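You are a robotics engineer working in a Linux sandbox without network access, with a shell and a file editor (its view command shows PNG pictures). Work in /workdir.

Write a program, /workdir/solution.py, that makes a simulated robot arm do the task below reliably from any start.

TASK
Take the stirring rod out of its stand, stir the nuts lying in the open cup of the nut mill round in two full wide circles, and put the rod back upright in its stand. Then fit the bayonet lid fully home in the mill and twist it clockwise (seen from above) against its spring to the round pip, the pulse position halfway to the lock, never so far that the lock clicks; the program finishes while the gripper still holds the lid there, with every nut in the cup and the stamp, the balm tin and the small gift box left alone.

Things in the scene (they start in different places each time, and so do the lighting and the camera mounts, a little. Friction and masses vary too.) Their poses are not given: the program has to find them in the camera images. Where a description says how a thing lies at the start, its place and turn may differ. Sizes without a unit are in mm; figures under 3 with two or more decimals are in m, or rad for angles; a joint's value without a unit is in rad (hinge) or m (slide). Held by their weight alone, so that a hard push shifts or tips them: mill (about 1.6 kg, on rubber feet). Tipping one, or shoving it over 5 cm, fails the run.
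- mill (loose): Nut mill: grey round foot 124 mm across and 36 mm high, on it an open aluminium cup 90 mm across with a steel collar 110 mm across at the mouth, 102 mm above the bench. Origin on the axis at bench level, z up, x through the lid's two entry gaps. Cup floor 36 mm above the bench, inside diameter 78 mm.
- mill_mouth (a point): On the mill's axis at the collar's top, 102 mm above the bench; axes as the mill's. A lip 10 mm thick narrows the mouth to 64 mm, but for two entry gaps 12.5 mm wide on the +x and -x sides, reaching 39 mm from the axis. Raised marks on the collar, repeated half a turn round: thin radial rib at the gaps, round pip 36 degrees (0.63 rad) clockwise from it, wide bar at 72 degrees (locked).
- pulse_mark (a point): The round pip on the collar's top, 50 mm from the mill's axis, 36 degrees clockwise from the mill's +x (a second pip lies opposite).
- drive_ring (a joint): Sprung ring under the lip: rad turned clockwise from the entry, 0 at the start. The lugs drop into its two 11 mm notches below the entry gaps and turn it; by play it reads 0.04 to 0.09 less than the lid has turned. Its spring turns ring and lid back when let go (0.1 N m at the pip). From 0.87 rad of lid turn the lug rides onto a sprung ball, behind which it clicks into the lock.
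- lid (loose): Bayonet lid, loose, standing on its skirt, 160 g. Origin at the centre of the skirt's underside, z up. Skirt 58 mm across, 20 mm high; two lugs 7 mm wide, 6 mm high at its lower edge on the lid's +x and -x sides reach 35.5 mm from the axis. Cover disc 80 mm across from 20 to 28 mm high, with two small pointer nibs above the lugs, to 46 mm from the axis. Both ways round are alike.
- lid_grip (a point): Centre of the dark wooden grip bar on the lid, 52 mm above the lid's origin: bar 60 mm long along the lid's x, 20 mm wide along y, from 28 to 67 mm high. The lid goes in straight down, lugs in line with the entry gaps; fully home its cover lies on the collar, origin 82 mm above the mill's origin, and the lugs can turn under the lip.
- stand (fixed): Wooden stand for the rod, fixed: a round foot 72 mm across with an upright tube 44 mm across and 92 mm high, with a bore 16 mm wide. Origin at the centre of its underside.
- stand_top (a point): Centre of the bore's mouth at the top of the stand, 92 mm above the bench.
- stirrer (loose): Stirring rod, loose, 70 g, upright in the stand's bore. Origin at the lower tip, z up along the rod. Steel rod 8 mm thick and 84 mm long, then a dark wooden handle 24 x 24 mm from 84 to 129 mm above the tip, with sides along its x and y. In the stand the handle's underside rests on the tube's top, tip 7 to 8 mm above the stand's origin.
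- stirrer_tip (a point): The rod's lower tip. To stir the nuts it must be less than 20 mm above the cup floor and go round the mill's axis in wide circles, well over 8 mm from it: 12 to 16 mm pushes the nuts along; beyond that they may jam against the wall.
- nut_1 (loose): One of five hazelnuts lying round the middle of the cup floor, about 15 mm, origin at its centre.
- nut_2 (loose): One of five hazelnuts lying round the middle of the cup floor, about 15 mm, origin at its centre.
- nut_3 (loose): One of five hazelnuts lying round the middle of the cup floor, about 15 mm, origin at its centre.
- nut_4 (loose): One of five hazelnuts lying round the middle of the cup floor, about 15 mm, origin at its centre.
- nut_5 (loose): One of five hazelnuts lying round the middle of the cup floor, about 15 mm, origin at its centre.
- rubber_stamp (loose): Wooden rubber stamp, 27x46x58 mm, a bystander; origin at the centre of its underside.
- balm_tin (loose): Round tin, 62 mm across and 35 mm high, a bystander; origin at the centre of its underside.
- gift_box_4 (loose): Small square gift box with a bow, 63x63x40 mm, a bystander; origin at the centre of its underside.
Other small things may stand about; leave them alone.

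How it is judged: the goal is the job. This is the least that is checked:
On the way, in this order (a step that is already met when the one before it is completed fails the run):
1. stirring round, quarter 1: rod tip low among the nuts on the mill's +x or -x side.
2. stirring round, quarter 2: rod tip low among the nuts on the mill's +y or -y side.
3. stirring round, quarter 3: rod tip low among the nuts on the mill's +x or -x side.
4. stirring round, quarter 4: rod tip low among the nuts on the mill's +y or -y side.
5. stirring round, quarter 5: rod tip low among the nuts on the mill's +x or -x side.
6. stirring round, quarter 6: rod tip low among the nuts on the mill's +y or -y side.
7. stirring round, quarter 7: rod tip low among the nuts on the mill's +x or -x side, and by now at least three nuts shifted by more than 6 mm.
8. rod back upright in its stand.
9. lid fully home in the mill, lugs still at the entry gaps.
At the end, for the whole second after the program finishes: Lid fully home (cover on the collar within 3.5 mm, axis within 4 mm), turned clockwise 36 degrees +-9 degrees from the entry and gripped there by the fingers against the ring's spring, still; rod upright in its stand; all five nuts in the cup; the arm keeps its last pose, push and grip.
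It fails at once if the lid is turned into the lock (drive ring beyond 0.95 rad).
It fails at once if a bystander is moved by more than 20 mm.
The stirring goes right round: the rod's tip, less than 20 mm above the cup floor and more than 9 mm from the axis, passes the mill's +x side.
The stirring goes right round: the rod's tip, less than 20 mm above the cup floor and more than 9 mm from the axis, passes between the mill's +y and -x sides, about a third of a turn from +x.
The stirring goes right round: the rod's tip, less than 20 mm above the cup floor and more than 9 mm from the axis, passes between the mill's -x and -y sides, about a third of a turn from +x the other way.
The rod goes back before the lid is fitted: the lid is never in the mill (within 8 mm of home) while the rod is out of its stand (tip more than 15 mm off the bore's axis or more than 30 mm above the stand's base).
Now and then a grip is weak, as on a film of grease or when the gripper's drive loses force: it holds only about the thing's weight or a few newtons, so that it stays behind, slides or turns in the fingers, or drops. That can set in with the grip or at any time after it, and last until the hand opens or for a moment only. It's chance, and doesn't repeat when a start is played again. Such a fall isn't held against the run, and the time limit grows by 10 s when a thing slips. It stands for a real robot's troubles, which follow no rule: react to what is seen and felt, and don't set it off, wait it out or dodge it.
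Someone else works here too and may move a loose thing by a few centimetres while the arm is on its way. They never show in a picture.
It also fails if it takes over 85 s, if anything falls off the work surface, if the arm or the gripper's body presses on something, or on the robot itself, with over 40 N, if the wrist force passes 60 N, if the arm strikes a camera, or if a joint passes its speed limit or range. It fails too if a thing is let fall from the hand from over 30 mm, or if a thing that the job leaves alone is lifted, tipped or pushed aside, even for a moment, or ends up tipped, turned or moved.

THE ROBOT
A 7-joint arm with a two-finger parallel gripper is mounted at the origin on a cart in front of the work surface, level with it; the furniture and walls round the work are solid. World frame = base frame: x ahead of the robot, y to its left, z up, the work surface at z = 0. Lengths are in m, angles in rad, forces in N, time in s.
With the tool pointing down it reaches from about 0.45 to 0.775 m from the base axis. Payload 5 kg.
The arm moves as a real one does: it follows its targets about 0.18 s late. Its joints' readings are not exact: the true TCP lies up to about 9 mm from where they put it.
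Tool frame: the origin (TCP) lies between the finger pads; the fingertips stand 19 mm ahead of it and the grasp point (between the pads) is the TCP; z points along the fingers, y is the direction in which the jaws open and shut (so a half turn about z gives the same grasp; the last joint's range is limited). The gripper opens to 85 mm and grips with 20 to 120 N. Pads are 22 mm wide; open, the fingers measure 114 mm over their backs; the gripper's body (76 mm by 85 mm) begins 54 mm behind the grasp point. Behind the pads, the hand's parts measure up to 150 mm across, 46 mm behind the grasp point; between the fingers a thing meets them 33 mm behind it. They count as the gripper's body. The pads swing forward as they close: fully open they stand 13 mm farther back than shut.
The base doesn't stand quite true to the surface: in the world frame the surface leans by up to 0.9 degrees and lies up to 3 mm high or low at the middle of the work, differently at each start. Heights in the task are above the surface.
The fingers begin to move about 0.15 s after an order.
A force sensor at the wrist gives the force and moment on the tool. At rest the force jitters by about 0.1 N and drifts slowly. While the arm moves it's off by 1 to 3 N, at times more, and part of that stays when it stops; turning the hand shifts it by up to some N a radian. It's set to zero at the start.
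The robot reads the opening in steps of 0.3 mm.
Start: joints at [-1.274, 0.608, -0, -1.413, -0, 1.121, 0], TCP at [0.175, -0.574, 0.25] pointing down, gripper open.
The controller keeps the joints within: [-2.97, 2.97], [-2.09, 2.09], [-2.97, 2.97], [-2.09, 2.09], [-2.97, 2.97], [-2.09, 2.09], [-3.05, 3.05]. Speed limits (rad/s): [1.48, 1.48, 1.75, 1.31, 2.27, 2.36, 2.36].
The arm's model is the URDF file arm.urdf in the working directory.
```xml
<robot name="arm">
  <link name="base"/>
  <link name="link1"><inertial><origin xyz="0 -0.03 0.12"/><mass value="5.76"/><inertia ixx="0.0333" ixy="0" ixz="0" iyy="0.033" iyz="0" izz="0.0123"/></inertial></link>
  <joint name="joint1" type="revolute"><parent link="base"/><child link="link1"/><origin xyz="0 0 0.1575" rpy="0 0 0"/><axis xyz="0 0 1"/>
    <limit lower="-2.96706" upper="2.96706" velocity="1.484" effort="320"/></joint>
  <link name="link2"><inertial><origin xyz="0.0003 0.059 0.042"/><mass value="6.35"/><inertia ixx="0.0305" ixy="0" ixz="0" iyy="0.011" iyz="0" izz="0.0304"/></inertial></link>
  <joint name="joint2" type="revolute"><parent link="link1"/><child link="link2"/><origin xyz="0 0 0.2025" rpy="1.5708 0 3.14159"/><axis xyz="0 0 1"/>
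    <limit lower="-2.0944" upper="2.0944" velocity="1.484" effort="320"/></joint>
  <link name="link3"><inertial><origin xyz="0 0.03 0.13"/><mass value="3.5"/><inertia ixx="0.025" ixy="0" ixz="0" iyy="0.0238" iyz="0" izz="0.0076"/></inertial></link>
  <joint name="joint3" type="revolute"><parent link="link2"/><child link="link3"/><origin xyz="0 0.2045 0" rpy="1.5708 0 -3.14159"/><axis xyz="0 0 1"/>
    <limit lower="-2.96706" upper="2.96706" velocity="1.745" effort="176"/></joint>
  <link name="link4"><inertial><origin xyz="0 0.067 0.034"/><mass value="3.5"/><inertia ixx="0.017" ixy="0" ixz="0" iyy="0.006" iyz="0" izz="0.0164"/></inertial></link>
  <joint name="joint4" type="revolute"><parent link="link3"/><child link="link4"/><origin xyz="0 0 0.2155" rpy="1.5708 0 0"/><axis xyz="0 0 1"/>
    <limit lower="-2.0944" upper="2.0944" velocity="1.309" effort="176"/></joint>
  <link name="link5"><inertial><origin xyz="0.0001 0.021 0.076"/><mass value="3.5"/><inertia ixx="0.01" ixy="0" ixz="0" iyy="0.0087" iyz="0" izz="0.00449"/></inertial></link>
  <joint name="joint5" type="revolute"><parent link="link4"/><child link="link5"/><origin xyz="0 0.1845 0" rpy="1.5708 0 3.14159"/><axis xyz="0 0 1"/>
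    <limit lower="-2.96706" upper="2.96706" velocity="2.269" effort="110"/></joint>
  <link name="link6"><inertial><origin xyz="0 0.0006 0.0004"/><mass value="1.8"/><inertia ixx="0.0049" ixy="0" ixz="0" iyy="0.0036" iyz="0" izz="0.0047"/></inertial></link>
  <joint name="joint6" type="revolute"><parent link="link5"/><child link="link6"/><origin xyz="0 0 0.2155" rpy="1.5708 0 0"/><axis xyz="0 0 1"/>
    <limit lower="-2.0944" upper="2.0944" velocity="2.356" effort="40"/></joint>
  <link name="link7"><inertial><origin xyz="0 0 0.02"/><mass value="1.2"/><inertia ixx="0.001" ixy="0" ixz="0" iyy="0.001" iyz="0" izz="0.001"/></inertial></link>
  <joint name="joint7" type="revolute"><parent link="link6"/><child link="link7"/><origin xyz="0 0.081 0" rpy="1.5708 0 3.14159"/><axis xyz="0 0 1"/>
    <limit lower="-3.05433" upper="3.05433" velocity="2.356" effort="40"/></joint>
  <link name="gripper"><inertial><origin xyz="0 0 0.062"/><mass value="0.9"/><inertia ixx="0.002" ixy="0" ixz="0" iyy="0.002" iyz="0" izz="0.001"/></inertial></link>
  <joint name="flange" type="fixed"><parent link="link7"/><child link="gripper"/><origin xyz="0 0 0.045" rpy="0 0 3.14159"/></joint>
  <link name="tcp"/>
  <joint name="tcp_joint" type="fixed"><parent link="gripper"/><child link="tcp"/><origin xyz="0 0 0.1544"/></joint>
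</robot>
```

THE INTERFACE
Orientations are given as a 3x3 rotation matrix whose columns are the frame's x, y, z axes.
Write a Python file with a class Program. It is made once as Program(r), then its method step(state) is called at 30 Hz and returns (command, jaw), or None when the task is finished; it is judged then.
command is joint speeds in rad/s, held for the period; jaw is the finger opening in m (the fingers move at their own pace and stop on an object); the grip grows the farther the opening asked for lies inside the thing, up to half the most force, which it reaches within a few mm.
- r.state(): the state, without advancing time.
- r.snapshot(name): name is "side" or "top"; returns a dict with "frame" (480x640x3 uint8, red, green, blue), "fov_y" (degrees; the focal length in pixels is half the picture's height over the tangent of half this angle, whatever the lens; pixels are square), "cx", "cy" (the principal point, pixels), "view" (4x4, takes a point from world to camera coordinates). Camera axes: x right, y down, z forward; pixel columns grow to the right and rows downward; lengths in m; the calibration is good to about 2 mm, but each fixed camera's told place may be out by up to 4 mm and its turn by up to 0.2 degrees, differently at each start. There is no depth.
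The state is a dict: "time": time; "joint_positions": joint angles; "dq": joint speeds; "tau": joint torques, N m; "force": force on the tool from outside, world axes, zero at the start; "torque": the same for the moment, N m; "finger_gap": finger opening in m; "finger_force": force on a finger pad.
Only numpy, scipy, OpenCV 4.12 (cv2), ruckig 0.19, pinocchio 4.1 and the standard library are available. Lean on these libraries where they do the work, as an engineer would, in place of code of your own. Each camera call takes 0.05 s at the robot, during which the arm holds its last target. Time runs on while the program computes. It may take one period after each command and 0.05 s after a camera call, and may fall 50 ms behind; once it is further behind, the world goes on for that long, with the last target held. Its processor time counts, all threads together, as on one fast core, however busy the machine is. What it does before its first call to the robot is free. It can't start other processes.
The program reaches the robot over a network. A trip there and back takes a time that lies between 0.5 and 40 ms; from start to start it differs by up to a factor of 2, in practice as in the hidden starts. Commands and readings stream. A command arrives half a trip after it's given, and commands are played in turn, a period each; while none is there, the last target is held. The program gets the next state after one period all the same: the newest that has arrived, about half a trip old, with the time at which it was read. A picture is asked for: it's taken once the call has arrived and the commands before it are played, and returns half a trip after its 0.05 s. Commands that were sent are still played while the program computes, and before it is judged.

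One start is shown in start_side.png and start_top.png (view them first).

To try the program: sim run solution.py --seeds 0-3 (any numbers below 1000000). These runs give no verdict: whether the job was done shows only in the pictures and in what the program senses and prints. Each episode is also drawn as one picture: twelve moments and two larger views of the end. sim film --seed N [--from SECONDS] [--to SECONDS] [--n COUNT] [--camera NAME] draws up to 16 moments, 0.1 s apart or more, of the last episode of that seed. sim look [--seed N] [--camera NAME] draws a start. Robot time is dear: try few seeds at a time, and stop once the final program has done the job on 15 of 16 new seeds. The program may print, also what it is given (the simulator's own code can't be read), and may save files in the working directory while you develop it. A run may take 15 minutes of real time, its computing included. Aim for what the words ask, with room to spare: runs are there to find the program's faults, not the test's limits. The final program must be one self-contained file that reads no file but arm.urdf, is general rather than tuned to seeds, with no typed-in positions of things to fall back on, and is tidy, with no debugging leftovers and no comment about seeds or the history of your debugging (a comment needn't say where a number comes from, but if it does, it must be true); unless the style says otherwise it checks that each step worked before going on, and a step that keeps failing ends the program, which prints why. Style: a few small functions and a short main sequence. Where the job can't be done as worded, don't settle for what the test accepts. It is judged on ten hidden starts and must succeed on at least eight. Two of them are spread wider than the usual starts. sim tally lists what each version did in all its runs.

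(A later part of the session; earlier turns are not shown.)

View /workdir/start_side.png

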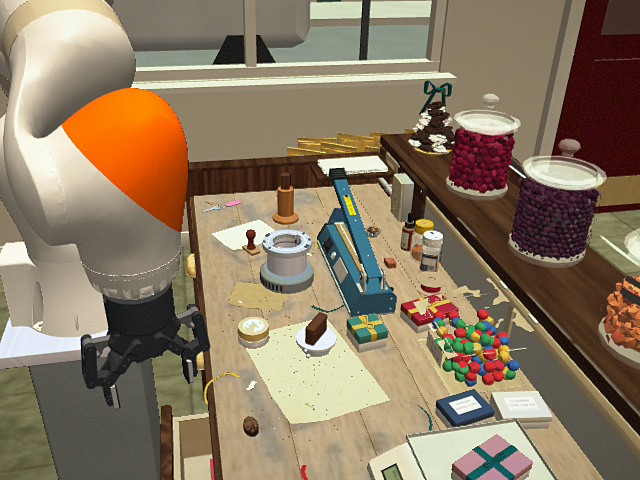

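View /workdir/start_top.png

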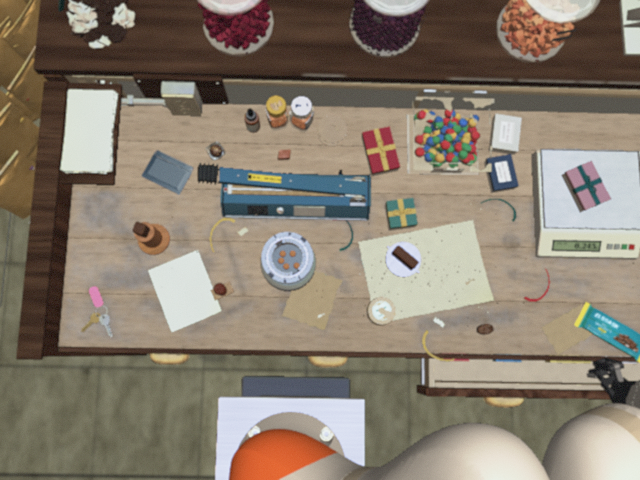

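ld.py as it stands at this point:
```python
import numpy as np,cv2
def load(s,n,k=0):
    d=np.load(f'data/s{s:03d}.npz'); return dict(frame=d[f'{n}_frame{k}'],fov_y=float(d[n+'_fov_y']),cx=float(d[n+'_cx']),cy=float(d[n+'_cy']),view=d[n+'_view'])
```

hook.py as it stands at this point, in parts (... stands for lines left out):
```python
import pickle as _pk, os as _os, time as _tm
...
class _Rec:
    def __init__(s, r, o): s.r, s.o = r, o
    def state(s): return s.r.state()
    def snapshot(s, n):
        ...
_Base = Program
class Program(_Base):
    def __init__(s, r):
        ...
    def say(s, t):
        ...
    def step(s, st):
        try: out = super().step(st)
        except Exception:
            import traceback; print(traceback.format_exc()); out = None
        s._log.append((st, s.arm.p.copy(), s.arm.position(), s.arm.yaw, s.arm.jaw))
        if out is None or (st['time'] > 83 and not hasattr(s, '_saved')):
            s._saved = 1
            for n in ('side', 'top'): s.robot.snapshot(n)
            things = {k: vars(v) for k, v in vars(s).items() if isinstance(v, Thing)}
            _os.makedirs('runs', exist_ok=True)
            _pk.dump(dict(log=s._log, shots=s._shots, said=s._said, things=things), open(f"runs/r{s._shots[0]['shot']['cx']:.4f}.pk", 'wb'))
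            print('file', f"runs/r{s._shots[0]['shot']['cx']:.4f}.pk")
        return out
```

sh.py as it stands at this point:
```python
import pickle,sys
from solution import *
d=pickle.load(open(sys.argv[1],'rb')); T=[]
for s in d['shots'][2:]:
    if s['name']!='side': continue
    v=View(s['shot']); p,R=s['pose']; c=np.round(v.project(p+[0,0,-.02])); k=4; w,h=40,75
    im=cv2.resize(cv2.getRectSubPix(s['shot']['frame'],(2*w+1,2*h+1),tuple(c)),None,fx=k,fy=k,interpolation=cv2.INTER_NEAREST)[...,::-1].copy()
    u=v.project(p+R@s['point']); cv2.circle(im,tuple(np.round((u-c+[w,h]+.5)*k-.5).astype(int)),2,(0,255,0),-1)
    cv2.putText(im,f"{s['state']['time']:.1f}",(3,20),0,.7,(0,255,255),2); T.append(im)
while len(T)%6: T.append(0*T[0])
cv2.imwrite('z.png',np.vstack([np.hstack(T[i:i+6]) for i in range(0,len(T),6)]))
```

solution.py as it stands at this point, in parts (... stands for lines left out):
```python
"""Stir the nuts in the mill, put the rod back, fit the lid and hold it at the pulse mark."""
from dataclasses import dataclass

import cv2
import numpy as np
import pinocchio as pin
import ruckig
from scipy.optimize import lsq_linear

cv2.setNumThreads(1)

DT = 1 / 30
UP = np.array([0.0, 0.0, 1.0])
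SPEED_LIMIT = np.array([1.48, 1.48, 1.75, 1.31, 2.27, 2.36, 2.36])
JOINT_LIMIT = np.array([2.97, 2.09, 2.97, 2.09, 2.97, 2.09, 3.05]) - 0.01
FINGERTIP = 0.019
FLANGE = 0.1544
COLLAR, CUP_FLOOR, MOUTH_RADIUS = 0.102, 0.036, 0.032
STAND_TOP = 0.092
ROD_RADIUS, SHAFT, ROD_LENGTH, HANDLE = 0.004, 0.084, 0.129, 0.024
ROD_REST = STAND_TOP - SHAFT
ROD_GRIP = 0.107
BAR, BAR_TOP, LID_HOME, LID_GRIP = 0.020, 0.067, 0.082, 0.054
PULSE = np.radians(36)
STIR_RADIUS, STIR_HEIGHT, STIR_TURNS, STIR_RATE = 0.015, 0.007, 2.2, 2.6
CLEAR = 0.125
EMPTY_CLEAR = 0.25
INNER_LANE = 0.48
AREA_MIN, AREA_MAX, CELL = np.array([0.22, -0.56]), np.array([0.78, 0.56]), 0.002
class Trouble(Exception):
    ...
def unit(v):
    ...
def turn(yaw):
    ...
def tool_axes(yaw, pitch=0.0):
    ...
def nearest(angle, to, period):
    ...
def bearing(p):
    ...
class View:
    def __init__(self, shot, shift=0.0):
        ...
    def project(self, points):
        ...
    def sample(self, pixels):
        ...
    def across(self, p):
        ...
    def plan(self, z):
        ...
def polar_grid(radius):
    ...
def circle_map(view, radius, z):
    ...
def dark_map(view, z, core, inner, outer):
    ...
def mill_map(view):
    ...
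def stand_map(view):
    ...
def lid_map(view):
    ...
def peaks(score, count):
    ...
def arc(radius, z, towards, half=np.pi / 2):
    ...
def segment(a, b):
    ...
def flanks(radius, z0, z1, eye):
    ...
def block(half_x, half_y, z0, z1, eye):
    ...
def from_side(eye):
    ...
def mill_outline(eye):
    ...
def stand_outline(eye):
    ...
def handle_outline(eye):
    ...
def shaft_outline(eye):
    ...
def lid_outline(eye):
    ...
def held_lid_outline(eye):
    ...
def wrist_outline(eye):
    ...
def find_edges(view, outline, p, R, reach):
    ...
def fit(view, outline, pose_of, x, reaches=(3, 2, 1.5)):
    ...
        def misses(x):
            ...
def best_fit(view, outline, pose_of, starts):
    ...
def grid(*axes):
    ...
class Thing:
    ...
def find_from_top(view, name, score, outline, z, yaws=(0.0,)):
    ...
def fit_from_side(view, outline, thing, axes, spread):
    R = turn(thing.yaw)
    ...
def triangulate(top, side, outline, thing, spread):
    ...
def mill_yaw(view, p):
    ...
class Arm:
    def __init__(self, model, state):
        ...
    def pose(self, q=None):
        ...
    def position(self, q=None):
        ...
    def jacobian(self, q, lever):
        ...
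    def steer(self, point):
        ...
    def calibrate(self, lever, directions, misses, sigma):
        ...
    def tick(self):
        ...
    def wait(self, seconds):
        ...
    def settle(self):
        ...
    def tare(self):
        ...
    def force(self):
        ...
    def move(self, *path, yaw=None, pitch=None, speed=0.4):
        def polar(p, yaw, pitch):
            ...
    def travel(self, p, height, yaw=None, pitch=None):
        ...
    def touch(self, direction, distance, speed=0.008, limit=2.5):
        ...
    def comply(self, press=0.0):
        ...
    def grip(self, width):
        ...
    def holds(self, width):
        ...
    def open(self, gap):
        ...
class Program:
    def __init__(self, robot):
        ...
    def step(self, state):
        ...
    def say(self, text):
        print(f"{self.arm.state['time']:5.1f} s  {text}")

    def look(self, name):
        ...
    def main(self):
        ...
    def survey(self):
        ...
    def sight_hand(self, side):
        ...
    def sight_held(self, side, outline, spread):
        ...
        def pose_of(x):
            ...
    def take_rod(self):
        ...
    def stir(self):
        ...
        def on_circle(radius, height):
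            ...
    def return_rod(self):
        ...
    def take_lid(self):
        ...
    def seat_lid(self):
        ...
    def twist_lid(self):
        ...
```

```bash
cd /workdir; cp solution.py v1_solution.py; cat > solution.py <<'E'
"""Stir the nuts in the mill, put the rod back, fit the lid and hold it at the pulse mark.

Things are found by fitting their outlines to both pictures. The arm's own error is learnt on the
way, from sightings of the wrist and from light touches, so that it moves in the cameras' frame.
Motions are generators that yield one command per period. Lengths are in m, angles in rad.
"""
from dataclasses import dataclass

import cv2
import numpy as np
import pinocchio as pin
import ruckig
from scipy.optimize import lsq_linear

cv2.setNumThreads(1)

DT = 1 / 30
UP = np.array([0.0, 0.0, 1.0])
SPEED_LIMIT = np.array([1.48, 1.48, 1.75, 1.31, 2.27, 2.36, 2.36])
JOINT_LIMIT = np.array([2.97, 2.09, 2.97, 2.09, 2.97, 2.09, 3.05]) - 0.01
FINGERTIP, FLANGE = 0.019, 0.1544  # ahead of and behind the TCP

COLLAR, CUP_FLOOR, MOUTH_RADIUS = 0.102, 0.036, 0.032
STAND_TOP = 0.092
ROD_RADIUS, SHAFT, ROD_LENGTH, HANDLE = 0.004, 0.084, 0.129, 0.024
ROD_REST = STAND_TOP - SHAFT  # height of the tip in the stand
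BAR, BAR_TOP, LID_HOME = 0.020, 0.067, 0.082
PULSE = np.radians(36)

ROD_GRIP, LID_GRIP = 0.107, 0.054  # TCP above the thing's origin
STIR_RADIUS, STIR_HEIGHT, STIR_TURNS, STIR_RATE = 0.0155, 0.007, 2.2, 2.6
CARRY_HEIGHT, CARRY_RADIUS = 0.142, 0.48  # loads go low and near the base, short of the tall clutter
FREE_HEIGHT = 0.25  # the empty hand goes over the clutter
TRIES = 5

AREA_MIN, AREA_MAX, CELL = np.array([0.22, -0.56]), np.array([0.78, 0.56]), 0.002  # searched part of the bench


class Trouble(Exception):
    """A step did not work; it may be tried again."""


class Failure(Exception):
    """A step keeps failing."""


def unit(v):
    return v / np.linalg.norm(v, axis=-1, keepdims=True)


def turn(yaw, tilt=0.0):
    return pin.rpy.rpyToMatrix(0.0, tilt, yaw)


def tool_axes(yaw, pitch=0.0):
    """The tool pointing down, then pitched about the jaws' axis."""
    return pin.rpy.rpyToMatrix(np.pi, -pitch, yaw)


def nearest(angle, to, period):
    return to + (angle - to + period / 2) % period - period / 2


def bearing(p):
    return np.arctan2(p[1], p[0])


def grid(*axes):
    return np.stack(np.meshgrid(*axes), -1).reshape(-1, len(axes))


def steps(reach, step):
    return np.linspace(-reach, reach, 1 + 2 * round(reach / step))


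# ---------------------------------------------------------------- pictures: rough search

class View:
    """A picture and the camera that took it."""

    def __init__(self, shot, shift):
        self.image = shot["frame"].astype(np.float32)
        f = 0.5 * len(self.image) / np.tan(np.radians(shot["fov_y"]) / 2)
        R = shot["view"][:3, :3]
        self.matrix = np.array([[f, 0, shot["cx"]], [0, f, shot["cy"]], [0, 0, 1]]) @ R
        self.eye = shift - R.T @ shot["view"][:3, 3]

    def project(self, points):
        h = (points - self.eye) @ self.matrix.T
        return h[..., :2] / h[..., 2:]

    def sample(self, pixels):
        return cv2.remap(self.image, pixels.astype(np.float32), None, cv2.INTER_LINEAR,
                         borderMode=cv2.BORDER_REPLICATE)

    def across(self, p):
        """The two directions, right and up, in which this camera can measure p."""
        ray = unit(p - self.eye)
        right = unit(np.cross(ray, UP))
        return np.array([right, np.cross(right, ray)])

    def plan(self, z):
        """The picture laid out on the level plane at height z."""
        H = self.matrix @ np.column_stack([[CELL, 0, 0], [0, CELL, 0], np.append(AREA_MIN, z) - self.eye])
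        size = np.round((AREA_MAX - AREA_MIN) / CELL).astype(int)
        return cv2.warpPerspective(self.image, H, tuple(size), flags=cv2.INTER_LINEAR | cv2.WARP_INVERSE_MAP,
                                   borderMode=cv2.BORDER_REPLICATE)


def polar_grid(radius):
    y, x = np.meshgrid(*[steps(radius + 3 * CELL, CELL)] * 2, indexing="ij")
    return np.hypot(x, y), np.arctan2(y, x)


def circle_map(view, radius, z):
    """How well the edges round each cell of the plan line up with a circle."""
    plan = view.plan(z)
    gx, gy = cv2.Sobel(plan, -1, 1, 0, scale=1 / 8), cv2.Sobel(plan, -1, 0, 1, scale=1 / 8)
    xx, yy, xy = (cv2.transform(a, np.ones((1, 3))) for a in (gx * gx, gy * gy, gx * gy))
    strength = xx + yy + 60
    r, angle = polar_grid(CELL * np.ceil(radius / CELL))
    ring = np.exp(-0.5 * ((r - radius) / 0.0015) ** 2)
    return (cv2.filter2D((xx - yy) / strength, -1, ring * np.cos(2 * angle))
            + cv2.filter2D(2 * xy / strength, -1, ring * np.sin(2 * angle))) / ring.sum()


def dark_map(view, z, inner, outer):
    """How much darker each cell of the plan is than a ring round it."""
    grey = cv2.cvtColor(view.plan(z), cv2.COLOR_RGB2GRAY)
    r, _ = polar_grid(outer)
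    middle, around = (cv2.filter2D(grey, -1, k / k.sum()) for k in (r <= 0.009, (r >= inner) & (r <= outer)))
    return (around - middle) / (around + 20)


def new_wood_map(view, before, z):
    """Share of the plan round each cell that has turned dark brown since the earlier picture."""
    now = view.plan(z)
    red, green, blue = cv2.split(now)
    brown = (red < 135) & (green < 0.85 * red) & (blue < 0.85 * red)
    changed = cv2.transform(cv2.absdiff(now, before.plan(z)), np.ones((1, 3))) > 50
    return cv2.GaussianBlur((brown & changed).astype(np.float32), (0, 0), 0.009 / CELL)


def peaks(score, count):
    """The plan's best places."""
    for _ in range(count):
        cell = cv2.minMaxLoc(score)[3]
        cv2.circle(score, cell, 15, -1, -1)
        yield AREA_MIN + np.array(cell) * CELL


# ---------------------------------------------------------------- pictures: outlines
# An outline takes the camera's place in the thing's frame and gives pieces of (points, tangents).

def arc(radius, z, towards, half=np.pi / 2):
    a = bearing(towards) + np.linspace(-half, half, int(half * radius / 0.002))
    c, s = np.cos(a), np.sin(a)
    return np.column_stack([radius * c, radius * s, z + 0 * a]), np.column_stack([-s, c, 0 * a])


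def segment(a, b):
    n = max(2, int(np.linalg.norm(b - a) / 0.003))
    return a + np.linspace(0.2, 0.8, n)[:, None] * (b - a), np.tile(unit(b - a), (n, 1))


def flanks(radius, z0, z1, eye):
    side = radius * unit(np.array([-eye[1], eye[0], 0]))
    return [segment(s + z0 * UP, s + z1 * UP) for s in (side, -side)]


def block(length, width, z0, z1, eye):
    """Silhouette of a dark block with rounded edges, which looks a little smaller than it is."""
    x, y, z, c = length / 2 - 0.001, width / 2 - 0.001, z1 - 0.001, 0.002
    quarter = np.array([[x - c, y, z0], [x, y - c, z0], [x - c, y, z - c], [x, y - c, z - c], [x - c, y - c, z]])
    corners = np.vstack([quarter * [i, j, 1] for i in (-1, 1) for j in (-1, 1)])
    flat = unit(corners - eye) @ np.linalg.svd(eye[None])[2][1:].T
    hull = corners[cv2.convexHull(1000 * flat.astype(np.float32), returnPoints=False).ravel()]
    return [segment(a, b) for a, b in zip(hull, np.roll(hull, 1, 0)) if np.linalg.norm(a - b) > 0.008]


def from_side(eye):
    return unit(eye)[2] < 0.8


def mill_outline(eye):
    mouth = [arc(0.055, COLLAR, eye, np.pi), arc(MOUTH_RADIUS, COLLAR, -eye)]
    return mouth + (flanks(0.045, 0.04, 0.075, eye) + [arc(0.062, 0.002, eye)] if from_side(eye) else [])


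def stand_outline(eye):
    rims = [arc(0.036, 0.010, eye, 2.0), arc(0.022, STAND_TOP, eye)]
    return rims + (flanks(0.022, 0.015, STAND_TOP, eye) if from_side(eye) else [])


def handle_outline(eye):
    return block(HANDLE, HANDLE, SHAFT, ROD_LENGTH, eye)


def shaft_outline(eye):
    return flanks(ROD_RADIUS, -0.015, SHAFT + 0.005, eye)


def rod_outline(eye):
    return handle_outline(eye) + flanks(ROD_RADIUS, 0.02, SHAFT, eye)


def lid_outline(eye):
    return block(0.060, BAR, 0.028, BAR_TOP, eye) + [arc(0.040, 0.028, eye, 2.0 if from_side(eye) else np.pi)]


def raised_lid_outline(eye):
    return lid_outline(eye) + [arc(0.029, 0, eye, 1.2)]


def wrist_outline(eye):
    """The gripper's dark base and the rim of the light flange above it; the origin is the TCP."""
    return flanks(0.037, 0.110, 0.145, eye) + [arc(0.036, FLANGE, eye, 1.0)]


def find_edges(view, outline, p, R, reach):
    """Search across the outline, `reach` pixels each way, for the picture's edges."""
    points, tangents = map(np.vstack, zip(*outline((view.eye - p) @ R)))
    pixels = view.project(points @ R.T + p)
    along = unit(view.project((points + 1e-4 * tangents) @ R.T + p) - pixels)
    normal = along[:, ::-1] * [1, -1]
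    s = steps(reach + 1, 0.25)
    profile = sum(view.sample((pixels + k * along)[:, None] + s[:, None] * normal[:, None]) for k in (-0.7, 0, 0.7))
    step = np.linalg.norm(profile[:, 6:] - profile[:, :-6], axis=2) / 3
    s, before, here, after = s[4:-4], step[:, :-2], step[:, 1:-1], step[:, 2:]
    merit = (here >= before) * (here >= after) * here ** 0.7 * np.exp(-0.5 * (s / reach) ** 2)
    best = np.arange(len(points)), merit.argmax(1)
    a, b, c = before[best], here[best], after[best]
    miss = s[best[1]] + 0.25 * np.clip(0.5 * (a - c) / np.minimum(a - 2 * b + c, -1e-6), -1, 1)
    return points, normal, pixels + miss[:, None] * normal, np.minimum(b / 40, 1) * (merit[best] > 0), miss


def agreement(view, outline, p, R):
    """For each point of the outline, 1 if it lies on a clear edge, down to 0 if not."""
    *_, weight, miss = find_edges(view, outline, p, R, 2)
    return weight * np.exp(-0.5 * (miss / 0.6) ** 2)


def fit(views, outline, pose_of, x, reaches):
    """Pull the pose parameters x onto the edges; returns them and the fit's quality, 0 to 1."""
    x = np.array(x, float)
    for reach in reaches:
        found = [find_edges(view, outline, *pose_of(x), reach) for view in views]

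        def misses(x):
            p, R = pose_of(x)
            return np.concatenate([np.sum((view.project(points @ R.T + p) - edges) * normal, axis=1)
                                   for view, (points, normal, edges, _, _) in zip(views, found)])

        r, weight, dx = misses(x), np.concatenate([f[3] for f in found]), np.zeros_like(x)
        J = np.column_stack([(misses(x + d) - r) / 1e-5 for d in 1e-5 * np.eye(len(x))])
        for _ in range(5):
            JW = J.T * weight / (1 + ((r + J @ dx) / (0.35 * reach)) ** 2)
            dx = -np.linalg.solve(JW @ J + 10 * np.eye(len(x)), JW @ r)
        x += dx
    return x, np.mean(np.concatenate([agreement(view, outline, *pose_of(x)) for view in views]))


def best_fit(views, outline, pose_of, starts):
    rough = max((fit(views, outline, pose_of, x, (3, 2)) for x in starts), key=lambda found: found[1])
    return fit(views, outline, pose_of, rough[0], (2, 1.5))


# ---------------------------------------------------------------- pictures: things

@dataclass
class Thing:
    p: np.ndarray
    yaw: float
    tilt: float = 0.0
    side: View = None  # the side picture from when it was found


def find_from_top(top, name, outline, places, yaws=(0.0,)):
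    """The best fit among candidate origins, each keeping its height."""
    found = [(*best_fit([top], outline, lambda x: (p + [x[0], x[1], 0], turn(x[2])), grid([0], [0], yaws)), p)
             for p in places]
    x, quality, p = max(found, key=lambda f: f[1])
    if quality < 0.55:
        raise Trouble(f"cannot see the {name} standing anywhere")
    return Thing(p + [x[0], x[1], 0], x[2])


def triangulate(top, side, outline, thing, rise, least=0.6):
    """Slide a thing along the top camera's ray until it fits the side picture, if it shows there."""
    axes = np.array([side.across(thing.p)[0], unit(top.eye - thing.p)])
    x, quality = best_fit([side], outline, lambda x: (thing.p + x @ axes, turn(thing.yaw)),
                          grid(steps(0.008, 0.008), steps(rise, 0.005)))
    return Thing(thing.p + x @ axes * (quality > least), thing.yaw, side=side)


def mill_yaw(view, p):
    """Direction of the entry gaps, from the dark rib, pip and bar on the collar."""
    degrees = np.arange(360.0)
    a, r = np.radians(degrees), np.linspace(0.048, 0.052, 5)[:, None]
    ring = p + np.stack([r * np.cos(a), r * np.sin(a), COLLAR + 0.001 + 0 * r * a], -1)
    grey = view.sample(view.project(ring)).mean((0, 2))
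    dark = np.clip(1 - grey / np.median(grey), -0.05, 0.5)
    marks = sum(depth * np.exp(-0.5 * (nearest(degrees + at, 0, 180) / width) ** 2)
                for at, width, depth in ((0, 1.8, 0.7), (36, 2.3, 0.8), (72, 4.0, 1.0)))
    match = np.array([np.roll(unit(marks - marks.mean()), k) for k in range(180)]) @ unit(dark - dark.mean())
    k = match.argmax()
    a, b, c = match[k - 1], match[k], match[(k + 1) % 180]
    if b < 0.5:
        raise Trouble("cannot read the marks on the mill's collar")
    return nearest(np.radians(k + 0.5 * (a - c) / (a - 2 * b + c)), 0, np.pi)


def mill_from_top(top):
    score = circle_map(top, 0.055, COLLAR) + 0.7 * (circle_map(top, MOUTH_RADIUS, COLLAR) + circle_map(top, 0.062, 0.015))
    return find_from_top(top, "mill", mill_outline, [np.append(xy, 0) for xy in peaks(score, 2)])


def find_mill(top, side):
    mill = triangulate(top, side, mill_outline, mill_from_top(top), 0.01)
    mill.yaw = mill_yaw(top, mill.p)
    return mill


def top_camera_shift(top, side):
    """The sideways shift that makes the top camera's ray to the mill meet the side camera's."""
    seen = mill_from_top(top)
    step = triangulate(top, side, mill_outline, seen, 0.01).p - seen.p
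    ray = top.eye - seen.p
    return step - ray * step[2] / ray[2]


def find_stand(top, side, z):
    score = circle_map(top, 0.036, z + 0.010) + circle_map(top, 0.022, z + STAND_TOP) + dark_map(top, z + 0.137, 0.018, 0.030)
    seen = find_from_top(top, "stand", stand_outline, [np.append(xy, z) for xy in peaks(score, 2)])
    return triangulate(top, side, stand_outline, seen, 0.005)


def find_lid(top, side, mill):
    """The lid standing on the bench or, after a fall, on the mill."""
    z = mill.p[2]
    score = circle_map(top, 0.040, z + 0.028) + 1.5 * dark_map(top, z + 0.055, 0.028, 0.038)
    places = [np.append(xy, z) for xy in peaks(score, 3)]
    seen = find_from_top(top, "lid", lid_outline, places, np.arange(8) * np.pi / 8)
    raised = seen.p + (top.eye - seen.p) * (COLLAR - 0.005) / (top.eye - seen.p)[2]
    if np.linalg.norm((raised - mill.p)[:2]) < 0.06:
        seen = find_from_top(top, "lid", lid_outline, [raised], [seen.yaw])
        return triangulate(top, side, lid_outline, seen, 0.015, 0.4)
    return triangulate(top, side, lid_outline, seen, 0.005, 0.75)


def rod_in_stand(top, stand):
    """The rod if its handle shows on top of the stand, else None."""
    rest = stand.p + ROD_REST * UP
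    x, quality = best_fit([top], handle_outline, lambda x: (rest + [x[0], x[1], 0], turn(x[2])),
                          grid([0], [0], np.arange(6) * np.pi / 12))
    return Thing(rest, x[2]) if quality > 0.65 and np.hypot(x[0], x[1]) < 0.007 else None


def find_fallen_rod(top, side, first_top, mill):
    """The rod leaning in the cup or lying on the bench; its yaw points from tip to handle."""
    middle, headings = (SHAFT + ROD_LENGTH) / 2, np.arange(16) * np.pi / 8
    lying = np.arccos((HANDLE / 2 - ROD_RADIUS) / SHAFT)

    def in_cup(x):
        return mill.p + [x[0], x[1], CUP_FLOOR + 0.002], turn(x[2], x[3])

    def on_bench(x):
        R = turn(x[2], lying)
        return np.append(x[:2] - middle * R[:2, 2], mill.p[2] + ROD_RADIUS), R

    over_mill = next(peaks(new_wood_map(top, first_top, mill.p[2] + COLLAR + 0.02), 1)) - mill.p[:2]
    if np.linalg.norm(over_mill) < 0.07:
        starts = [[*(over_mill - middle * turn(yaw, tilt)[:2, 2]), yaw, tilt]
                  for yaw, tilt in grid(bearing(over_mill) + steps(0.6, 0.3), [0.2, 0.35, 0.5, 0.6, 0.7, 0.8])]
        x, quality = best_fit([top, side], rod_outline, in_cup, starts)
        rod = Thing(in_cup(x)[0], x[2], x[3])
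    else:
        places = peaks(new_wood_map(top, first_top, mill.p[2] + HANDLE), 3)
        x, quality = best_fit([top], rod_outline, on_bench, [[*xy, yaw] for xy in places for yaw in headings])
        rod = Thing(on_bench(x)[0], x[2], lying)
    if quality < 0.4:
        raise Trouble("cannot find the fallen rod")
    return rod


def shaft_overhang(view, tip, R):
    """How far the shaft shows beyond where its tip is thought to be."""
    s = np.arange(-0.03, 0.045, 0.0005)
    right = unit(np.cross(R[:, 2], view.eye - tip))
    strips = tip - s[:, None] * R[:, 2] + np.array([-0.008, 0, 0.008])[:, None, None] * right
    left, middle, right = view.sample(view.project(strips))
    contrast = np.minimum(np.linalg.norm(middle - left, axis=1), np.linalg.norm(middle - right, axis=1))
    steel = np.linalg.norm(middle - np.median(middle[s < -0.005], axis=0), axis=1) < 45
    return s[np.argmax(np.cumsum(np.minimum(contrast, 30) * steel - 14))]


def has_moved(thing, outline, side):
    before, now = (agreement(view, outline, thing.p, turn(thing.yaw)) for view in (thing.side, side))
    return np.sum((before > 0.5) & (now < 0.2)) > 0.3 * np.sum(before > 0.5)


# ---------------------------------------------------------------- the arm

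class Arm:
    """Steers a point fixed in the tool (the TCP or a held thing's origin) to `p`, `yaw` and `pitch`."""

    def __init__(self, model, state):
        self.model, self.data, self.tcp = model, model.createData(), model.getFrameId("tcp")
        self.error = np.zeros(10)  # seven joint offsets, then the shift into the cameras' frame
        self.covariance = 0.004 ** 2 * np.eye(10)
        self.q, self.state, self.zero = state["joint_positions"].copy(), state, np.zeros(6)
        self.jaw, self.held = 0.085, None  # `held` is the width of the thing in the fingers
        self.yaw, self.pitch = bearing(self.pose()[1][:, 0]), 0.0
        self.steer(np.zeros(3))

    def pose(self, q=None):
        q = self.state["joint_positions"] if q is None else q
        pin.framesForwardKinematics(self.model, self.data, q + self.error[:7])
        frame = self.data.oMf[self.tcp]
        return frame.translation + self.error[7:], frame.rotation.copy()

    def position(self, q=None):
        p, R = self.pose(q)
        return p + R @ self.point

    def jacobian(self, q, lever):
        J = pin.computeFrameJacobian(self.model, self.data, q + self.error[:7], self.tcp, pin.LOCAL_WORLD_ALIGNED)
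        J[:3] -= pin.skew(lever) @ J[3:]
        return J

    def steer(self, point):
        self.point = np.array(point, float)
        self.p = self.position(self.q)

    def calibrate(self, point, directions, misses, sigma):
        """Kalman update: a point of the tool lies `misses` farther along `directions` than thought."""
        J = self.jacobian(self.state["joint_positions"], self.pose()[1] @ point)
        H = directions @ np.hstack([J[:3], np.eye(3)])
        gain = self.covariance @ H.T @ np.linalg.inv(H @ self.covariance @ H.T + sigma ** 2 * np.eye(len(H)))
        self.error += gain @ misses
        self.covariance -= gain @ H @ self.covariance
        self.steer(self.point)

    def tick(self):
        """One period's command. At the joints' limits the tool's place comes before its direction."""
        if self.held and self.state["finger_gap"] < self.held - 0.006:
            self.held = None
            self.steer(np.zeros(3))
            raise Trouble("the load has left the fingers")
        q, goal, weights = self.q.copy(), tool_axes(self.yaw, self.pitch), np.array([1, 1, 1, 0.03, 0.03, 0.03])
        for _ in range(2):
            p, R = self.pose(q)
            lever = R @ self.point
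            A = np.vstack([weights[:, None] * self.jacobian(q, lever), 0.01 * np.eye(7)[2], 1e-3 * np.eye(7)])
            b = np.r_[weights * np.r_[self.p - p - lever, pin.log3(goal @ R.T)], -0.01 * q[2], np.zeros(7)]
            q += lsq_linear(A, b, (-JOINT_LIMIT - q, JOINT_LIMIT - q), method="bvls").x
        speeds = (q - self.q) / DT
        speeds /= max(1.0, np.max(np.abs(speeds) / (0.85 * SPEED_LIMIT)))
        self.q = self.q + speeds * DT
        return speeds, self.jaw

    def wait(self, seconds):
        for _ in range(round(seconds / DT)):
            yield self.tick()

    def settle(self, within=0.0003):
        for _ in range(30):
            if np.linalg.norm(self.position() - self.p) < within and np.abs(self.state["dq"]).max() < 35 * within:
                break
            yield self.tick()

    def move(self, *path, yaw=None, pitch=None, speed=0.45, within=0.001):
        """Run through the points in polar coordinates about the base, turning only after the first."""
        def polar(p, yaw, pitch):
            return np.array([np.hypot(p[0], p[1]), bearing(p), p[2], yaw - bearing(p), pitch])

        planner, goal, step = ruckig.Ruckig(5, DT), ruckig.InputParameter(5), ruckig.OutputParameter(5)
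        goal.current_position = polar(self.p, self.yaw, self.pitch)
        goal.max_velocity = [min(speed, 0.25), 2 * speed, min(speed, 0.3), 1.7, 0.9]
        goal.max_acceleration, goal.max_jerk = [1.0, 2.0, 1.0, 5.0, 3.0], [8.0, 16.0, 8.0, 40.0, 20.0]
        goal.synchronization = ruckig.Synchronization.Phase
        yaw, pitch = self.yaw if yaw is None else yaw, self.pitch if pitch is None else pitch
        for n, p in enumerate(path, 1):
            goal.target_position = polar(p, self.yaw, self.pitch) if n == 1 < len(path) else polar(p, yaw, pitch)
            while True:
                working = planner.update(goal, step) == ruckig.Result.Working
                step.pass_to_input(goal)
                radius, angle, z, twist, self.pitch = step.new_position
                self.p, self.yaw = np.array([radius * np.cos(angle), radius * np.sin(angle), z]), twist + angle
                yield self.tick()
                if not working or n < len(path) and np.linalg.norm(self.p - p) < 0.012:
                    break
        yield from self.settle(within)

    def travel(self, p, yaw, pitch=None):
        """Up, across and down to p, ending still enough for a picture."""
        far = np.linalg.norm((p - self.p)[:2]) > 0.1
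        height = max(FREE_HEIGHT if far and not self.held else CARRY_HEIGHT, min(p[2], FREE_HEIGHT))
        path = [np.append(self.p[:2], max(height, self.p[2]))]
        if far and height < FREE_HEIGHT:
            path += [np.append(CARRY_RADIUS * unit(end), height) for end in (self.p[:2], p[:2])
                     if np.linalg.norm(end) > CARRY_RADIUS + 0.04]
        yield from self.move(*path, np.append(p[:2], max(height, p[2])), p, yaw=yaw, pitch=pitch, within=0.0003)

    def tare(self):
        readings = []
        for _ in range(4):
            yield self.tick()
            readings.append(np.r_[self.state["force"], self.state["torque"]])
        self.zero = np.mean(readings, axis=0)

    def force(self):
        return self.state["force"] - self.zero[:3]

    def give(self, press=0.0):
        """One period's step that gives way to the force, but for a push downward."""
        force = self.force() - press * UP
        force = np.sign(force) * np.maximum(np.abs(force) - 1.0, 0)
        return np.clip(force * [3.5e-4, 3.5e-4, 1e-4], -0.01, 0.01) * DT

    def touch(self, direction, distance, speed=0.01, limit=2.5):
        """Creep on, giving way sideways. At a contact back off at once and return its place; else None."""
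        yield from self.tare()
        ticks = max(1, round(distance / speed / DT))
        for n in range(ticks + 5):
            if -self.force() @ direction > limit or np.linalg.norm(self.force()) > 15:
                contact = self.position()
                self.p = contact - 0.001 * direction
                yield from self.wait(0.15)
                return contact
            give = self.give()
            self.p = self.p + give + direction * (distance / ticks * (n < ticks) - give @ direction)
            yield self.tick()
        return None

    def grip(self, width):
        """Close, slowly over the last millimetres, and let the arm follow the thing."""
        yield from self.tare()
        while self.jaw > width - 0.012:
            self.jaw -= DT * (0.03 if -0.002 < self.jaw - width < 0.009 else 0.08)
            self.p = self.p + self.give()
            yield self.tick()
        for n in range(40):
            if n > 6 and np.linalg.norm(self.force()) < 4:
                break
            self.p = self.p + self.give()
            yield self.tick()
        if not self.firm(width):
            yield from self.release()
            raise Trouble("the fingers have no firm hold")
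        self.held = width

    def firm(self, width):
        return abs(self.state["finger_gap"] - width) < 0.003 and self.state["finger_force"] > 30

    def release(self, gap=0.05):
        self.jaw, self.held = gap, None
        self.steer(np.zeros(3))
        for _ in range(30):
            yield self.tick()
            if abs(self.state["finger_gap"] - gap) < 0.006:
                break


# ---------------------------------------------------------------- the job

class Program:
    def __init__(self, robot):
        model = pin.buildModelFromUrdf("arm.urdf")
        self.robot, self.arm = robot, Arm(model, robot.state())
        self.top_shift = np.zeros(3)
        self.lean = 0.0  # the tool's pitch at which the held thing is upright
        self.script = self.main()

    def step(self, state):
        self.arm.state = state
        try:
            return next(self.script, None)
        except (Trouble, Failure) as reason:
            self.say(f"stopping: {reason}")
            return None

    def main(self):
        self.survey()
        yield from self.persist(self.stir_nuts, self.abandon_stirring)
        yield from self.persist(self.stow_rod, self.park)
        yield from self.persist(self.fit_lid, self.look_again)
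        yield from self.persist(self.twist_lid, self.regrip_lid)
        self.say("done: holding the lid at the pulse mark")

    def persist(self, step, remedy):
        for attempt in range(TRIES):
            try:
                if attempt:
                    yield from remedy()
                return (yield from step())
            except Trouble as trouble:
                reason = f"{step.__name__}: {trouble}"
                self.say(reason)
        raise Failure(f"{reason} (tried {TRIES} times)")

    def say(self, text):
        print(f"{self.arm.state['time']:5.1f} s  {text}")

    # ------------------------------------------------------------ looking

    def look(self, name):
        return View(self.robot.snapshot(name), self.top_shift if name == "top" else 0.0)

    def survey(self):
        top, side = self.look("top"), self.look("side")
        self.top_shift = top_camera_shift(top, side)
        top.eye = top.eye + self.top_shift
        self.first_top = top
        self.mill = find_mill(top, side)
        self.stand = find_stand(top, side, self.mill.p[2])
        self.lid = find_lid(top, side, self.mill)
        self.rod = rod_in_stand(top, self.stand)
        if not self.rod:
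            raise Trouble("cannot see the rod in its stand")

    def park(self):
        """Swing out of both cameras' way."""
        arm = self.arm
        angle = np.copysign(1.15, arm.p[1])
        if abs(arm.pitch) > 0.3:
            above = np.append(arm.p[:2], FREE_HEIGHT)
            yield from arm.move(above, above, pitch=0.0)
        yield from arm.travel(turn(angle) @ [0.45, 0, FREE_HEIGHT], arm.yaw + np.clip(angle - arm.yaw, -0.6, 0.6))

    def look_again(self):
        yield from self.park()
        top, side = self.look("top"), self.look("side")
        self.mill = find_mill(top, side)
        if not self.arm.held:
            self.lid = find_lid(top, side, self.mill)

    def sight_wrist(self, side):
        arm = self.arm
        p, R = arm.pose()
        axes, upright = side.across(p), R @ tool_axes(0).T
        x, quality = best_fit([side], wrist_outline, lambda x: (p + x @ axes, upright), grid(*[steps(0.012, 0.006)] * 2))
        if quality < 0.5:
            raise Trouble("cannot see the wrist")
        arm.covariance[7:, 7:] += 0.0008 ** 2 * np.eye(3)  # the cameras' error varies over the bench
        arm.calibrate(-FLANGE * UP, axes, x, 0.0006)

    def sight_rod(self, side):
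        """Measure how the rod sits in the fingers and steer its tip. Returns the tip's sideways change."""
        arm = self.arm
        p, R = arm.pose()
        axis = -tool_axes(0, self.lean)[2]
        length, grasp = arm.point @ axis, arm.point - axis * (arm.point @ axis)

        def pose_of(x):
            axes = tool_axes(0, x[1]).T
            return p + R @ (grasp + axes @ [x[0], 0, -length]), R @ axes

        x, quality = best_fit([side], shaft_outline, pose_of, grid(steps(0.004, 0.004), [self.lean]))
        if quality < 0.7:
            x, quality = best_fit([side], shaft_outline, pose_of, grid(steps(0.006, 0.006), self.lean + steps(0.7, 0.07)))
        if quality < 0.6:
            return 0.0
        overhang = shaft_overhang(side, *pose_of(x))
        if overhang > 0.003 or abs(self.lean) > 0.3:  # a hanging rod only slides outward
            length += overhang
        before, self.lean = arm.point, x[1]
        arm.steer((pose_of(x)[0] - p) @ R)
        return abs(arm.point[0] - before[0])

    def sight_lid(self, side):
        """Measure how the lid sits in the fingers and steer its origin."""
        arm = self.arm
        p, R = arm.pose()

        def pose_of(x):
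            return p + R @ [x[0], 0, x[1]], R @ tool_axes(0, x[2]).T

        guess = np.array([arm.point[0], arm.point[2], self.lean])
        x, quality = best_fit([side], raised_lid_outline, pose_of, guess + grid(*[steps(0.006, 0.006)] * 2, [0]))
        if quality < 0.6:
            wide = grid(steps(0.024, 0.008), np.arange(5) * 0.007, steps(0.3, 0.3))
            x, quality = best_fit([side], raised_lid_outline, pose_of, guess + wide)
        if quality < 0.45:
            raise Trouble("cannot see how the lid sits in the fingers")
        self.lean = x[2] * (abs(x[2]) > 0.035)
        arm.steer([x[0], 0, x[1]])

    def hover_over_mill(self):
        """Bring the load over the mill, following the mill if it has been moved. Returns a side picture."""
        for _ in range(TRIES):
            yield from self.arm.travel(self.mill.p + CARRY_HEIGHT * UP, self.mill.yaw)
            side = self.look("side")
            if not has_moved(self.mill, mill_outline, side):
                self.sight_wrist(side)
                return side
            self.say("the mill has been moved")
            yield from self.look_again()
        raise Failure("the mill keeps moving")

    # ------------------------------------------------------------ the rod

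    def stir_nuts(self):
        arm = self.arm
        yield from self.take_rod()
        self.sight_rod((yield from self.hover_over_mill()))
        if not arm.firm(HANDLE) or arm.point[2] > ROD_GRIP + 0.02 or abs(self.lean) > 0.1:
            raise Trouble("the rod is slipping")
        yield from self.feel_lip()
        yield from self.circle()
        yield from arm.move(np.append(arm.p[:2], self.mill.p[2] + CARRY_HEIGHT), within=0.0003)
        if self.sight_rod(self.look("side")) > 0.003:
            raise Trouble("the rod turned in the fingers while stirring")

    def abandon_stirring(self):
        yield from self.persist(self.stow_rod, self.park)

    def take_rod(self):
        """Tap the handle's top, which settles the depth the side camera cannot see, then grip it."""
        arm = self.arm
        tap = self.rod.p + (ROD_LENGTH + FINGERTIP) * UP
        yield from arm.move(np.append(arm.p[:2], max(arm.p[2], tap[2] + 0.015)), within=0.01)
        arm.jaw = 0.0
        yield from arm.travel(tap + 0.025 * UP, nearest(self.rod.yaw, -0.2, np.pi / 2), 0.0)
        self.sight_wrist(self.look("side"))
        yield from arm.move(tap + 0.007 * UP)
        contact = yield from arm.touch(-UP, 0.018, 0.007)
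        if contact is None:
            raise Trouble("no handle felt on the stand")
        arm.calibrate(np.zeros(3), UP[None], [tap[2] - contact[2]], 0.0004)
        yield from arm.move(tap + 0.003 * UP, within=0.003)
        yield from arm.release()
        yield from arm.move(self.rod.p + ROD_GRIP * UP, speed=0.1)
        yield from arm.grip(HANDLE)
        self.lean = 0.0
        arm.steer([0, 0, ROD_GRIP])
        yield from arm.move(arm.p + (SHAFT + 0.01) * UP, speed=0.16, within=0.02)

    def feel_lip(self):
        """Touch the lip on both sides with the rod, to find the mill's axis along the jaws."""
        arm, free = self.arm, MOUTH_RADIUS - ROD_RADIUS
        centre, sideways = self.mill.p + (COLLAR - 0.014) * UP, turn(self.mill.yaw)[:, 1]
        yield from arm.move(centre + 0.03 * UP, centre + (free - 0.007) * sideways)
        first = yield from arm.touch(sideways, 0.016, limit=1.5)
        if first is None:
            raise Trouble("the lip was not felt")
        yield from arm.move(first - (2 * free - 0.002) * sideways)
        second = yield from arm.touch(-sideways, 0.008, limit=1.5)
        if second is None or not arm.firm(HANDLE) or abs((first - second) @ sideways - 2 * free - 0.001) > 0.003:
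            raise Trouble("the lip was not where expected")
        arm.calibrate(arm.point, sideways[None], [(centre - (first + second) / 2) @ sideways], 0.0004)

    def circle(self):
        """Spiral down among the nuts and go round, easing off where they jam."""
        arm = self.arm
        angle, radius, height, stirred = self.mill.yaw - np.pi / 2, STIR_RADIUS, 0.021, 0.0

        def place(height):
            return self.mill.p + turn(angle) @ [radius, 0, CUP_FLOOR + height]

        yield from arm.move(place(0.05), place(height), speed=0.15)
        yield from arm.tare()
        for _ in range(round(12 / DT)):
            force = arm.force()
            jammed = np.hypot(force[0], force[1]) > 3.5
            height = max(STIR_HEIGHT, height + DT * (0.02 if force[2] > 3 else -0.015))
            radius = np.clip(radius + DT * (-0.03 if jammed else 0.005), 0.012, STIR_RADIUS)
            step = STIR_RATE * DT * (0.2 if jammed else 1)
            angle, stirred = angle + step, stirred + step * (height < 0.013)
            arm.p = place(height)
            yield arm.tick()
            if np.linalg.norm(force) > 20:
                break
            if stirred > 2 * np.pi * STIR_TURNS:
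                return
        raise Trouble("the nuts jam")

    def stow_rod(self):
        """Get the rod into its stand from wherever it is."""
        arm = self.arm
        if not arm.held:
            yield from self.park()
            top, side = self.look("top"), self.look("side")
            self.mill, self.rod = find_mill(top, side), rod_in_stand(top, self.stand)
            if self.rod:
                return
            yield from self.pick_up_rod(find_fallen_rod(top, side, self.first_top, self.mill))
        yield from self.present_rod()
        mouth = self.stand.p + STAND_TOP * UP
        for x, y in 0.0045 * np.array([(0, 0), (0, 1), (0, -1), (1, 0), (-1, 0), (1, 1), (1, -1), (-1, 1), (-1, -1)]):
            above = mouth + turn(arm.yaw) @ [x, y, 0.004]
            yield from arm.move(np.append(arm.p[:2], above[2]), above, pitch=self.lean)
            if (yield from arm.touch(-UP, 0.009)) is None:
                break
        else:
            raise Trouble("the rod does not find the bore")
        yield from arm.move(np.append(arm.p[:2], self.stand.p[2] + ROD_REST + 0.006), speed=0.1)
        contact = yield from arm.touch(-UP, 0.012, 0.008)
        self.rod = Thing(self.stand.p + ROD_REST * UP, arm.yaw)
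        yield from arm.release()
        if abs(arm.pitch) > 0.3:
            above = np.append(arm.p[:2], FREE_HEIGHT)
            yield from arm.move(above, above, pitch=0.0)
        if contact is None:
            raise Trouble("the rod was not felt to land in the stand")

    def present_rod(self):
        """Hold the rod upright over the stand, its tip measured."""
        arm = self.arm
        above = self.stand.p + (CARRY_HEIGHT - 0.01) * UP
        yield from arm.travel(above + 0.07 * UP * (abs(self.lean) > 0.3), -0.2, 0.0)
        side = self.look("side")
        self.sight_wrist(side)
        self.sight_rod(side)
        if abs(self.lean) > 0.3:  # lay the hand over on the side away from the mill
            tip = arm.point
            arm.steer(np.zeros(3))
            above = above + ROD_LENGTH * UP
            yield from arm.move(above, yaw=bearing(above) - np.sign(above[1] * self.lean) * np.pi / 2, within=0.01)
            yield from arm.move(above, pitch=self.lean, within=0.01)
            arm.steer(tip)
            yield from arm.move(above - ROD_LENGTH * UP)

    def pick_up_rod(self, rod):
        """Grip a fallen rod's handle from above and lift it clear."""
        arm, axis = self.arm, turn(rod.yaw, rod.tilt)[:, 2]
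        grasp = rod.p + (ROD_GRIP + 0.006) * axis
        yaw = nearest(rod.yaw, bearing(grasp), np.pi)
        yield from arm.release()
        yield from arm.travel(grasp + 0.07 * UP, yaw, 0.0)
        self.sight_wrist(self.look("side"))
        yield from arm.move(grasp + 0.04 * UP)
        contact = yield from arm.touch(-UP, 0.04, 0.012)
        if contact is not None:
            if contact[2] > grasp[2] + 0.018:
                raise Trouble("the fingers cannot get round the fallen rod")
            yield from arm.move(contact + 0.005 * UP)  # the pads swing forward as they close
        yield from arm.grip(HANDLE)
        p, R = arm.pose()
        self.lean = rod.tilt * np.sign(np.cos(yaw - rod.yaw))
        arm.steer((rod.p - p) @ R * [1, 0, 1])
        out = arm.p + (0.08 * axis if rod.tilt < 1.1 else 0.02 * UP)
        yield from arm.move(out, np.append(out[:2], CARRY_HEIGHT + 0.06), speed=0.15, within=0.02)

    # ------------------------------------------------------------ the lid

    def fit_lid(self):
        if not self.arm.held:
            yield from self.take_lid()
        self.sight_lid((yield from self.hover_over_mill()))
        yield from self.seat_lid()

    def take_lid(self):
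        arm, lid = self.arm, self.lid
        arm.jaw = 0.05
        yield from arm.travel(lid.p + 0.125 * UP, nearest(lid.yaw, bearing(lid.p) / 2, np.pi), 0.0)
        side = self.look("side")
        if has_moved(lid, lid_outline, side):
            raise Trouble("the lid has been moved")
        self.sight_wrist(side)
        yield from arm.move(lid.p + (BAR_TOP + FINGERTIP + 0.002) * UP)
        if (yield from arm.touch(-UP, 0.012)) is not None:
            raise Trouble("a finger met the lid's bar")
        yield from arm.move(lid.p + LID_GRIP * UP, speed=0.08)
        yield from arm.grip(BAR)
        self.lean = 0.0
        arm.steer([0, 0, LID_GRIP])

    def seat_lid(self):
        """Lower the lid with its lugs at the gaps, trying small shifts and turns if it catches."""
        arm, mill = self.arm, self.mill
        tries = [(0, 0, 0), (0, 1, 0), (0, -1, 0), (1, 0, 0), (-1, 0, 0), (0, 0, 1), (0, 0, -1), (0, 2, 0), (0, -2, 0)]
        height = COLLAR + 0.004
        for x, y, yaw in np.array(tries) * [0.002, 0.002, 0.06]:
            above = mill.p + turn(mill.yaw) @ [x, y, height]
            yield from arm.move(np.append(arm.p[:2], above[2]), above, yaw=mill.yaw + yaw, pitch=self.lean)
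            contact = yield from arm.touch(-UP, height - LID_HOME + 0.004)
            if contact is None:
                yield from arm.release()
                raise Trouble("the lid was not felt to land")
            if contact[2] - mill.p[2] < LID_HOME + 0.003:
                arm.p = contact + 0.0002 * UP
                return
            height = contact[2] - mill.p[2] + 0.002
        raise Trouble("the lid does not go home")

    def twist_lid(self):
        arm = self.arm
        if not arm.firm(BAR) or arm.point[2] > LID_GRIP + 0.012:
            raise Trouble("the lid is slipping")
        yield from self.turn_lid(self.mill.yaw - PULSE)
        moments = []
        for _ in range(10):
            arm.p = arm.p + arm.give(press=4.0)
            yield arm.tick()
            moments.append(arm.state["torque"][2] - arm.zero[5])
        if not arm.firm(BAR):
            raise Trouble("the grip on the lid gave way")
        if np.mean(moments) < 0.04:
            raise Trouble("the ring's spring is not felt")

    def turn_lid(self, yaw):
        """Turn the seated lid about its axis, keeping it lightly pressed home."""
        arm, start = self.arm, self.arm.yaw
        for s in np.linspace(0, np.pi, 10 + round(50 * abs(yaw - start))):
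            arm.yaw = start + (yaw - start) * (1 - np.cos(s)) / 2
            arm.p = arm.p + arm.give(press=4.0)
            yield arm.tick()

    def regrip_lid(self):
        """Bring the seated lid back to the entry, let go and take a fresh grip."""
        arm = self.arm
        yield from self.turn_lid(self.mill.yaw)
        yield from arm.release(0.036)
        yield from arm.move(self.mill.p + (LID_HOME + LID_GRIP) * UP, pitch=0.0, speed=0.05)
        yield from arm.grip(BAR)
        arm.steer([0, 0, LID_GRIP])
E
cat >> hook.py <<'E'

def _wrap(name, fmt):
    f = globals()[name]
    def g(*a, **k):
        out = f(*a, **k); _trace.append(fmt(a, out)); return out
    globals()[name] = g
_trace = []
_wrap('best_fit', lambda a, o: f"{a[1].__name__[:-8]} {np.round(o[0]*1e3,1)} q{o[1]:.2f}")
_wrap('shaft_overhang', lambda a, o: f"over {o*1e3:.1f}")
_cal = Arm.calibrate
def _c(s, pt, d, m, sg):
    if len(m) == 1: _trace.append(f"MISS {m[0]*1e3:.1f}")
    _cal(s, pt, d, m, sg)
Arm.calibrate = _c
_touch = Arm.touch
def _t(s, *a, **k):
    p0 = s.p.copy(); c = yield from _touch(s, *a, **k)
    _trace.append('free' if c is None else f"hit {np.linalg.norm(c-p0)*1e3:.1f}"); return c
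Arm.touch = _t
_P2 = Program
class Program(_P2):
    _ff = 0
    def step(s, st):
        ff = st['finger_force']
        if s.arm.held and (ff < 45) != (s._ff < 45): _trace.append(f"FORCE {ff:.0f} gap {st['finger_gap']*1e3:.1f}")
        s._ff = ff if s.arm.held else 60
        out = super().step(st)
        if _trace: print(f"   [{st['time']:.1f}]", ' | '.join(_trace)); _trace.clear()
        if out is None: print('   end F', s.arm.force(), 'Mz', st['torque'][2]-s.arm.zero[5], 'rel', (s.arm.position()-s.mill.p)*1e3, 'mill', s.mill.p, s.mill.yaw, 'stand', s.stand.p, 'lid', s.lid.p)
        return out
E
sed -i 's/things = {k: vars(v) for/things = {k: dict(p=v.p, yaw=v.yaw) for/' hook.py
sed -i "s/View(s\['shot'\])/View(s['shot'],0.)/" sh.py
cat > t4.py <<'E'
from solution import *; from ld import *; import time, solution
np.set_printoptions(precision=4,suppress=True)
bf=solution.best_fit; Q=[]
def w(*a):
    o=bf(*a); Q.append(f'{a[1].__name__[:2]}{o[1]:.2f}'); return o
solution.best_fit=w
for s in range(16):
    t=time.process_time(); Q.clear()
    top,side=View(load(s,'top'),0.),View(load(s,'side'),0.); sh=top_camera_shift(top,side); top.eye=top.eye+sh
    m=find_mill(top,side); st=find_stand(top,side,m.p[2]); l=find_lid(top,side,m); r=rod_in_stand(top,st)
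    s2=View(load(s,'side',1),0.)
    k=(st.p[1]-m.p[1])/(l.p[1]-m.p[1])
    print(s,sh[0].round(4),m.p,st.p,l.p,'zres %.1f'%(1e3*(st.p[2]-m.p[2]-k*(l.p[2]-m.p[2]))),round(r.yaw,2),has_moved(m,mill_outline,s2),has_moved(l,lid_outline,s2),' '.join(Q[3:]),round(time.process_time()-t,2))
E
python t4.py
```

```text
0 -0.0044 [ 0.4279 -0.0907  0.0014] [ 0.4546 -0.3593 -0.0027] [0.5435 0.2721 0.0045] zres -1.8 1.34 False False mi0.71 mi0.22 mi0.84 st0.74 st0.19 st0.76 li0.96 li0.36 li0.39 li0.89 ha0.93 0.55
1 0.0062 [ 0.4554  0.1424 -0.0055] [ 0.5325 -0.2941 -0.0143] [ 0.5007  0.279  -0.0055] zres -8.9 1.68 False False mi0.69 mi0.28 mi0.89 st0.74 st0.20 st0.83 li0.92 li0.40 li0.37 li0.58 ha0.75 0.53
2 -0.0033 [0.4645 0.0277 0.0032] [0.4327 0.3236 0.0061] [ 0.5918 -0.2576  0.0013] zres 0.8 1.24 False False mi0.80 mi0.24 mi0.86 st0.85 st0.23 st0.88 li0.92 li0.46 li0.45 li0.90 ha0.88 0.53
3 0.0013 [ 0.4509 -0.1184 -0.0044] [ 0.4819 -0.3861 -0.0053] [ 0.4202  0.2909 -0.0058] zres -1.7 1.38 False False mi0.69 mi0.28 mi0.78 st0.81 st0.62 st0.76 li0.83 li0.32 li0.34 li0.92 ha0.81 0.5
4 0.0025 [ 0.4684  0.0041 -0.0022] [ 0.4886 -0.2356 -0.0096] [ 0.4703  0.2749 -0.0019] zres -7.3 0.19 False False mi0.68 mi0.23 mi0.88 st0.77 st0.47 st0.82 li0.83 li0.45 li0.30 li0.83 ha0.87 0.45
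5 -0.0011 [ 0.4355 -0.0723  0.    ] [ 0.4864 -0.4174 -0.0076] [0.4901 0.2963 0.0059] zres -2.1 1.53 False False mi0.76 mi0.36 mi0.83 st0.76 st0.51 st0.82 li0.94 li0.39 li0.28 li0.87 ha0.89 0.45
Traceback (most recent call last):
  File "/workdir/t4.py", line 13, in <module>
    print(s,sh[0].round(4),m.p,st.p,l.p,'zres %.1f'%(1e3*(st.p[2]-m.p[2]-k*(l.p[2]-m.p[2]))),round(r.yaw,2),has_moved(m,mill_outline,s2),has_moved(l,lid_outline,s2),' '.join(Q[3:]),round(time.process_time()-t,2))
                                                                                                   ^^^^^
AttributeError: 'NoneType' object has no attribute 'yaw'
```

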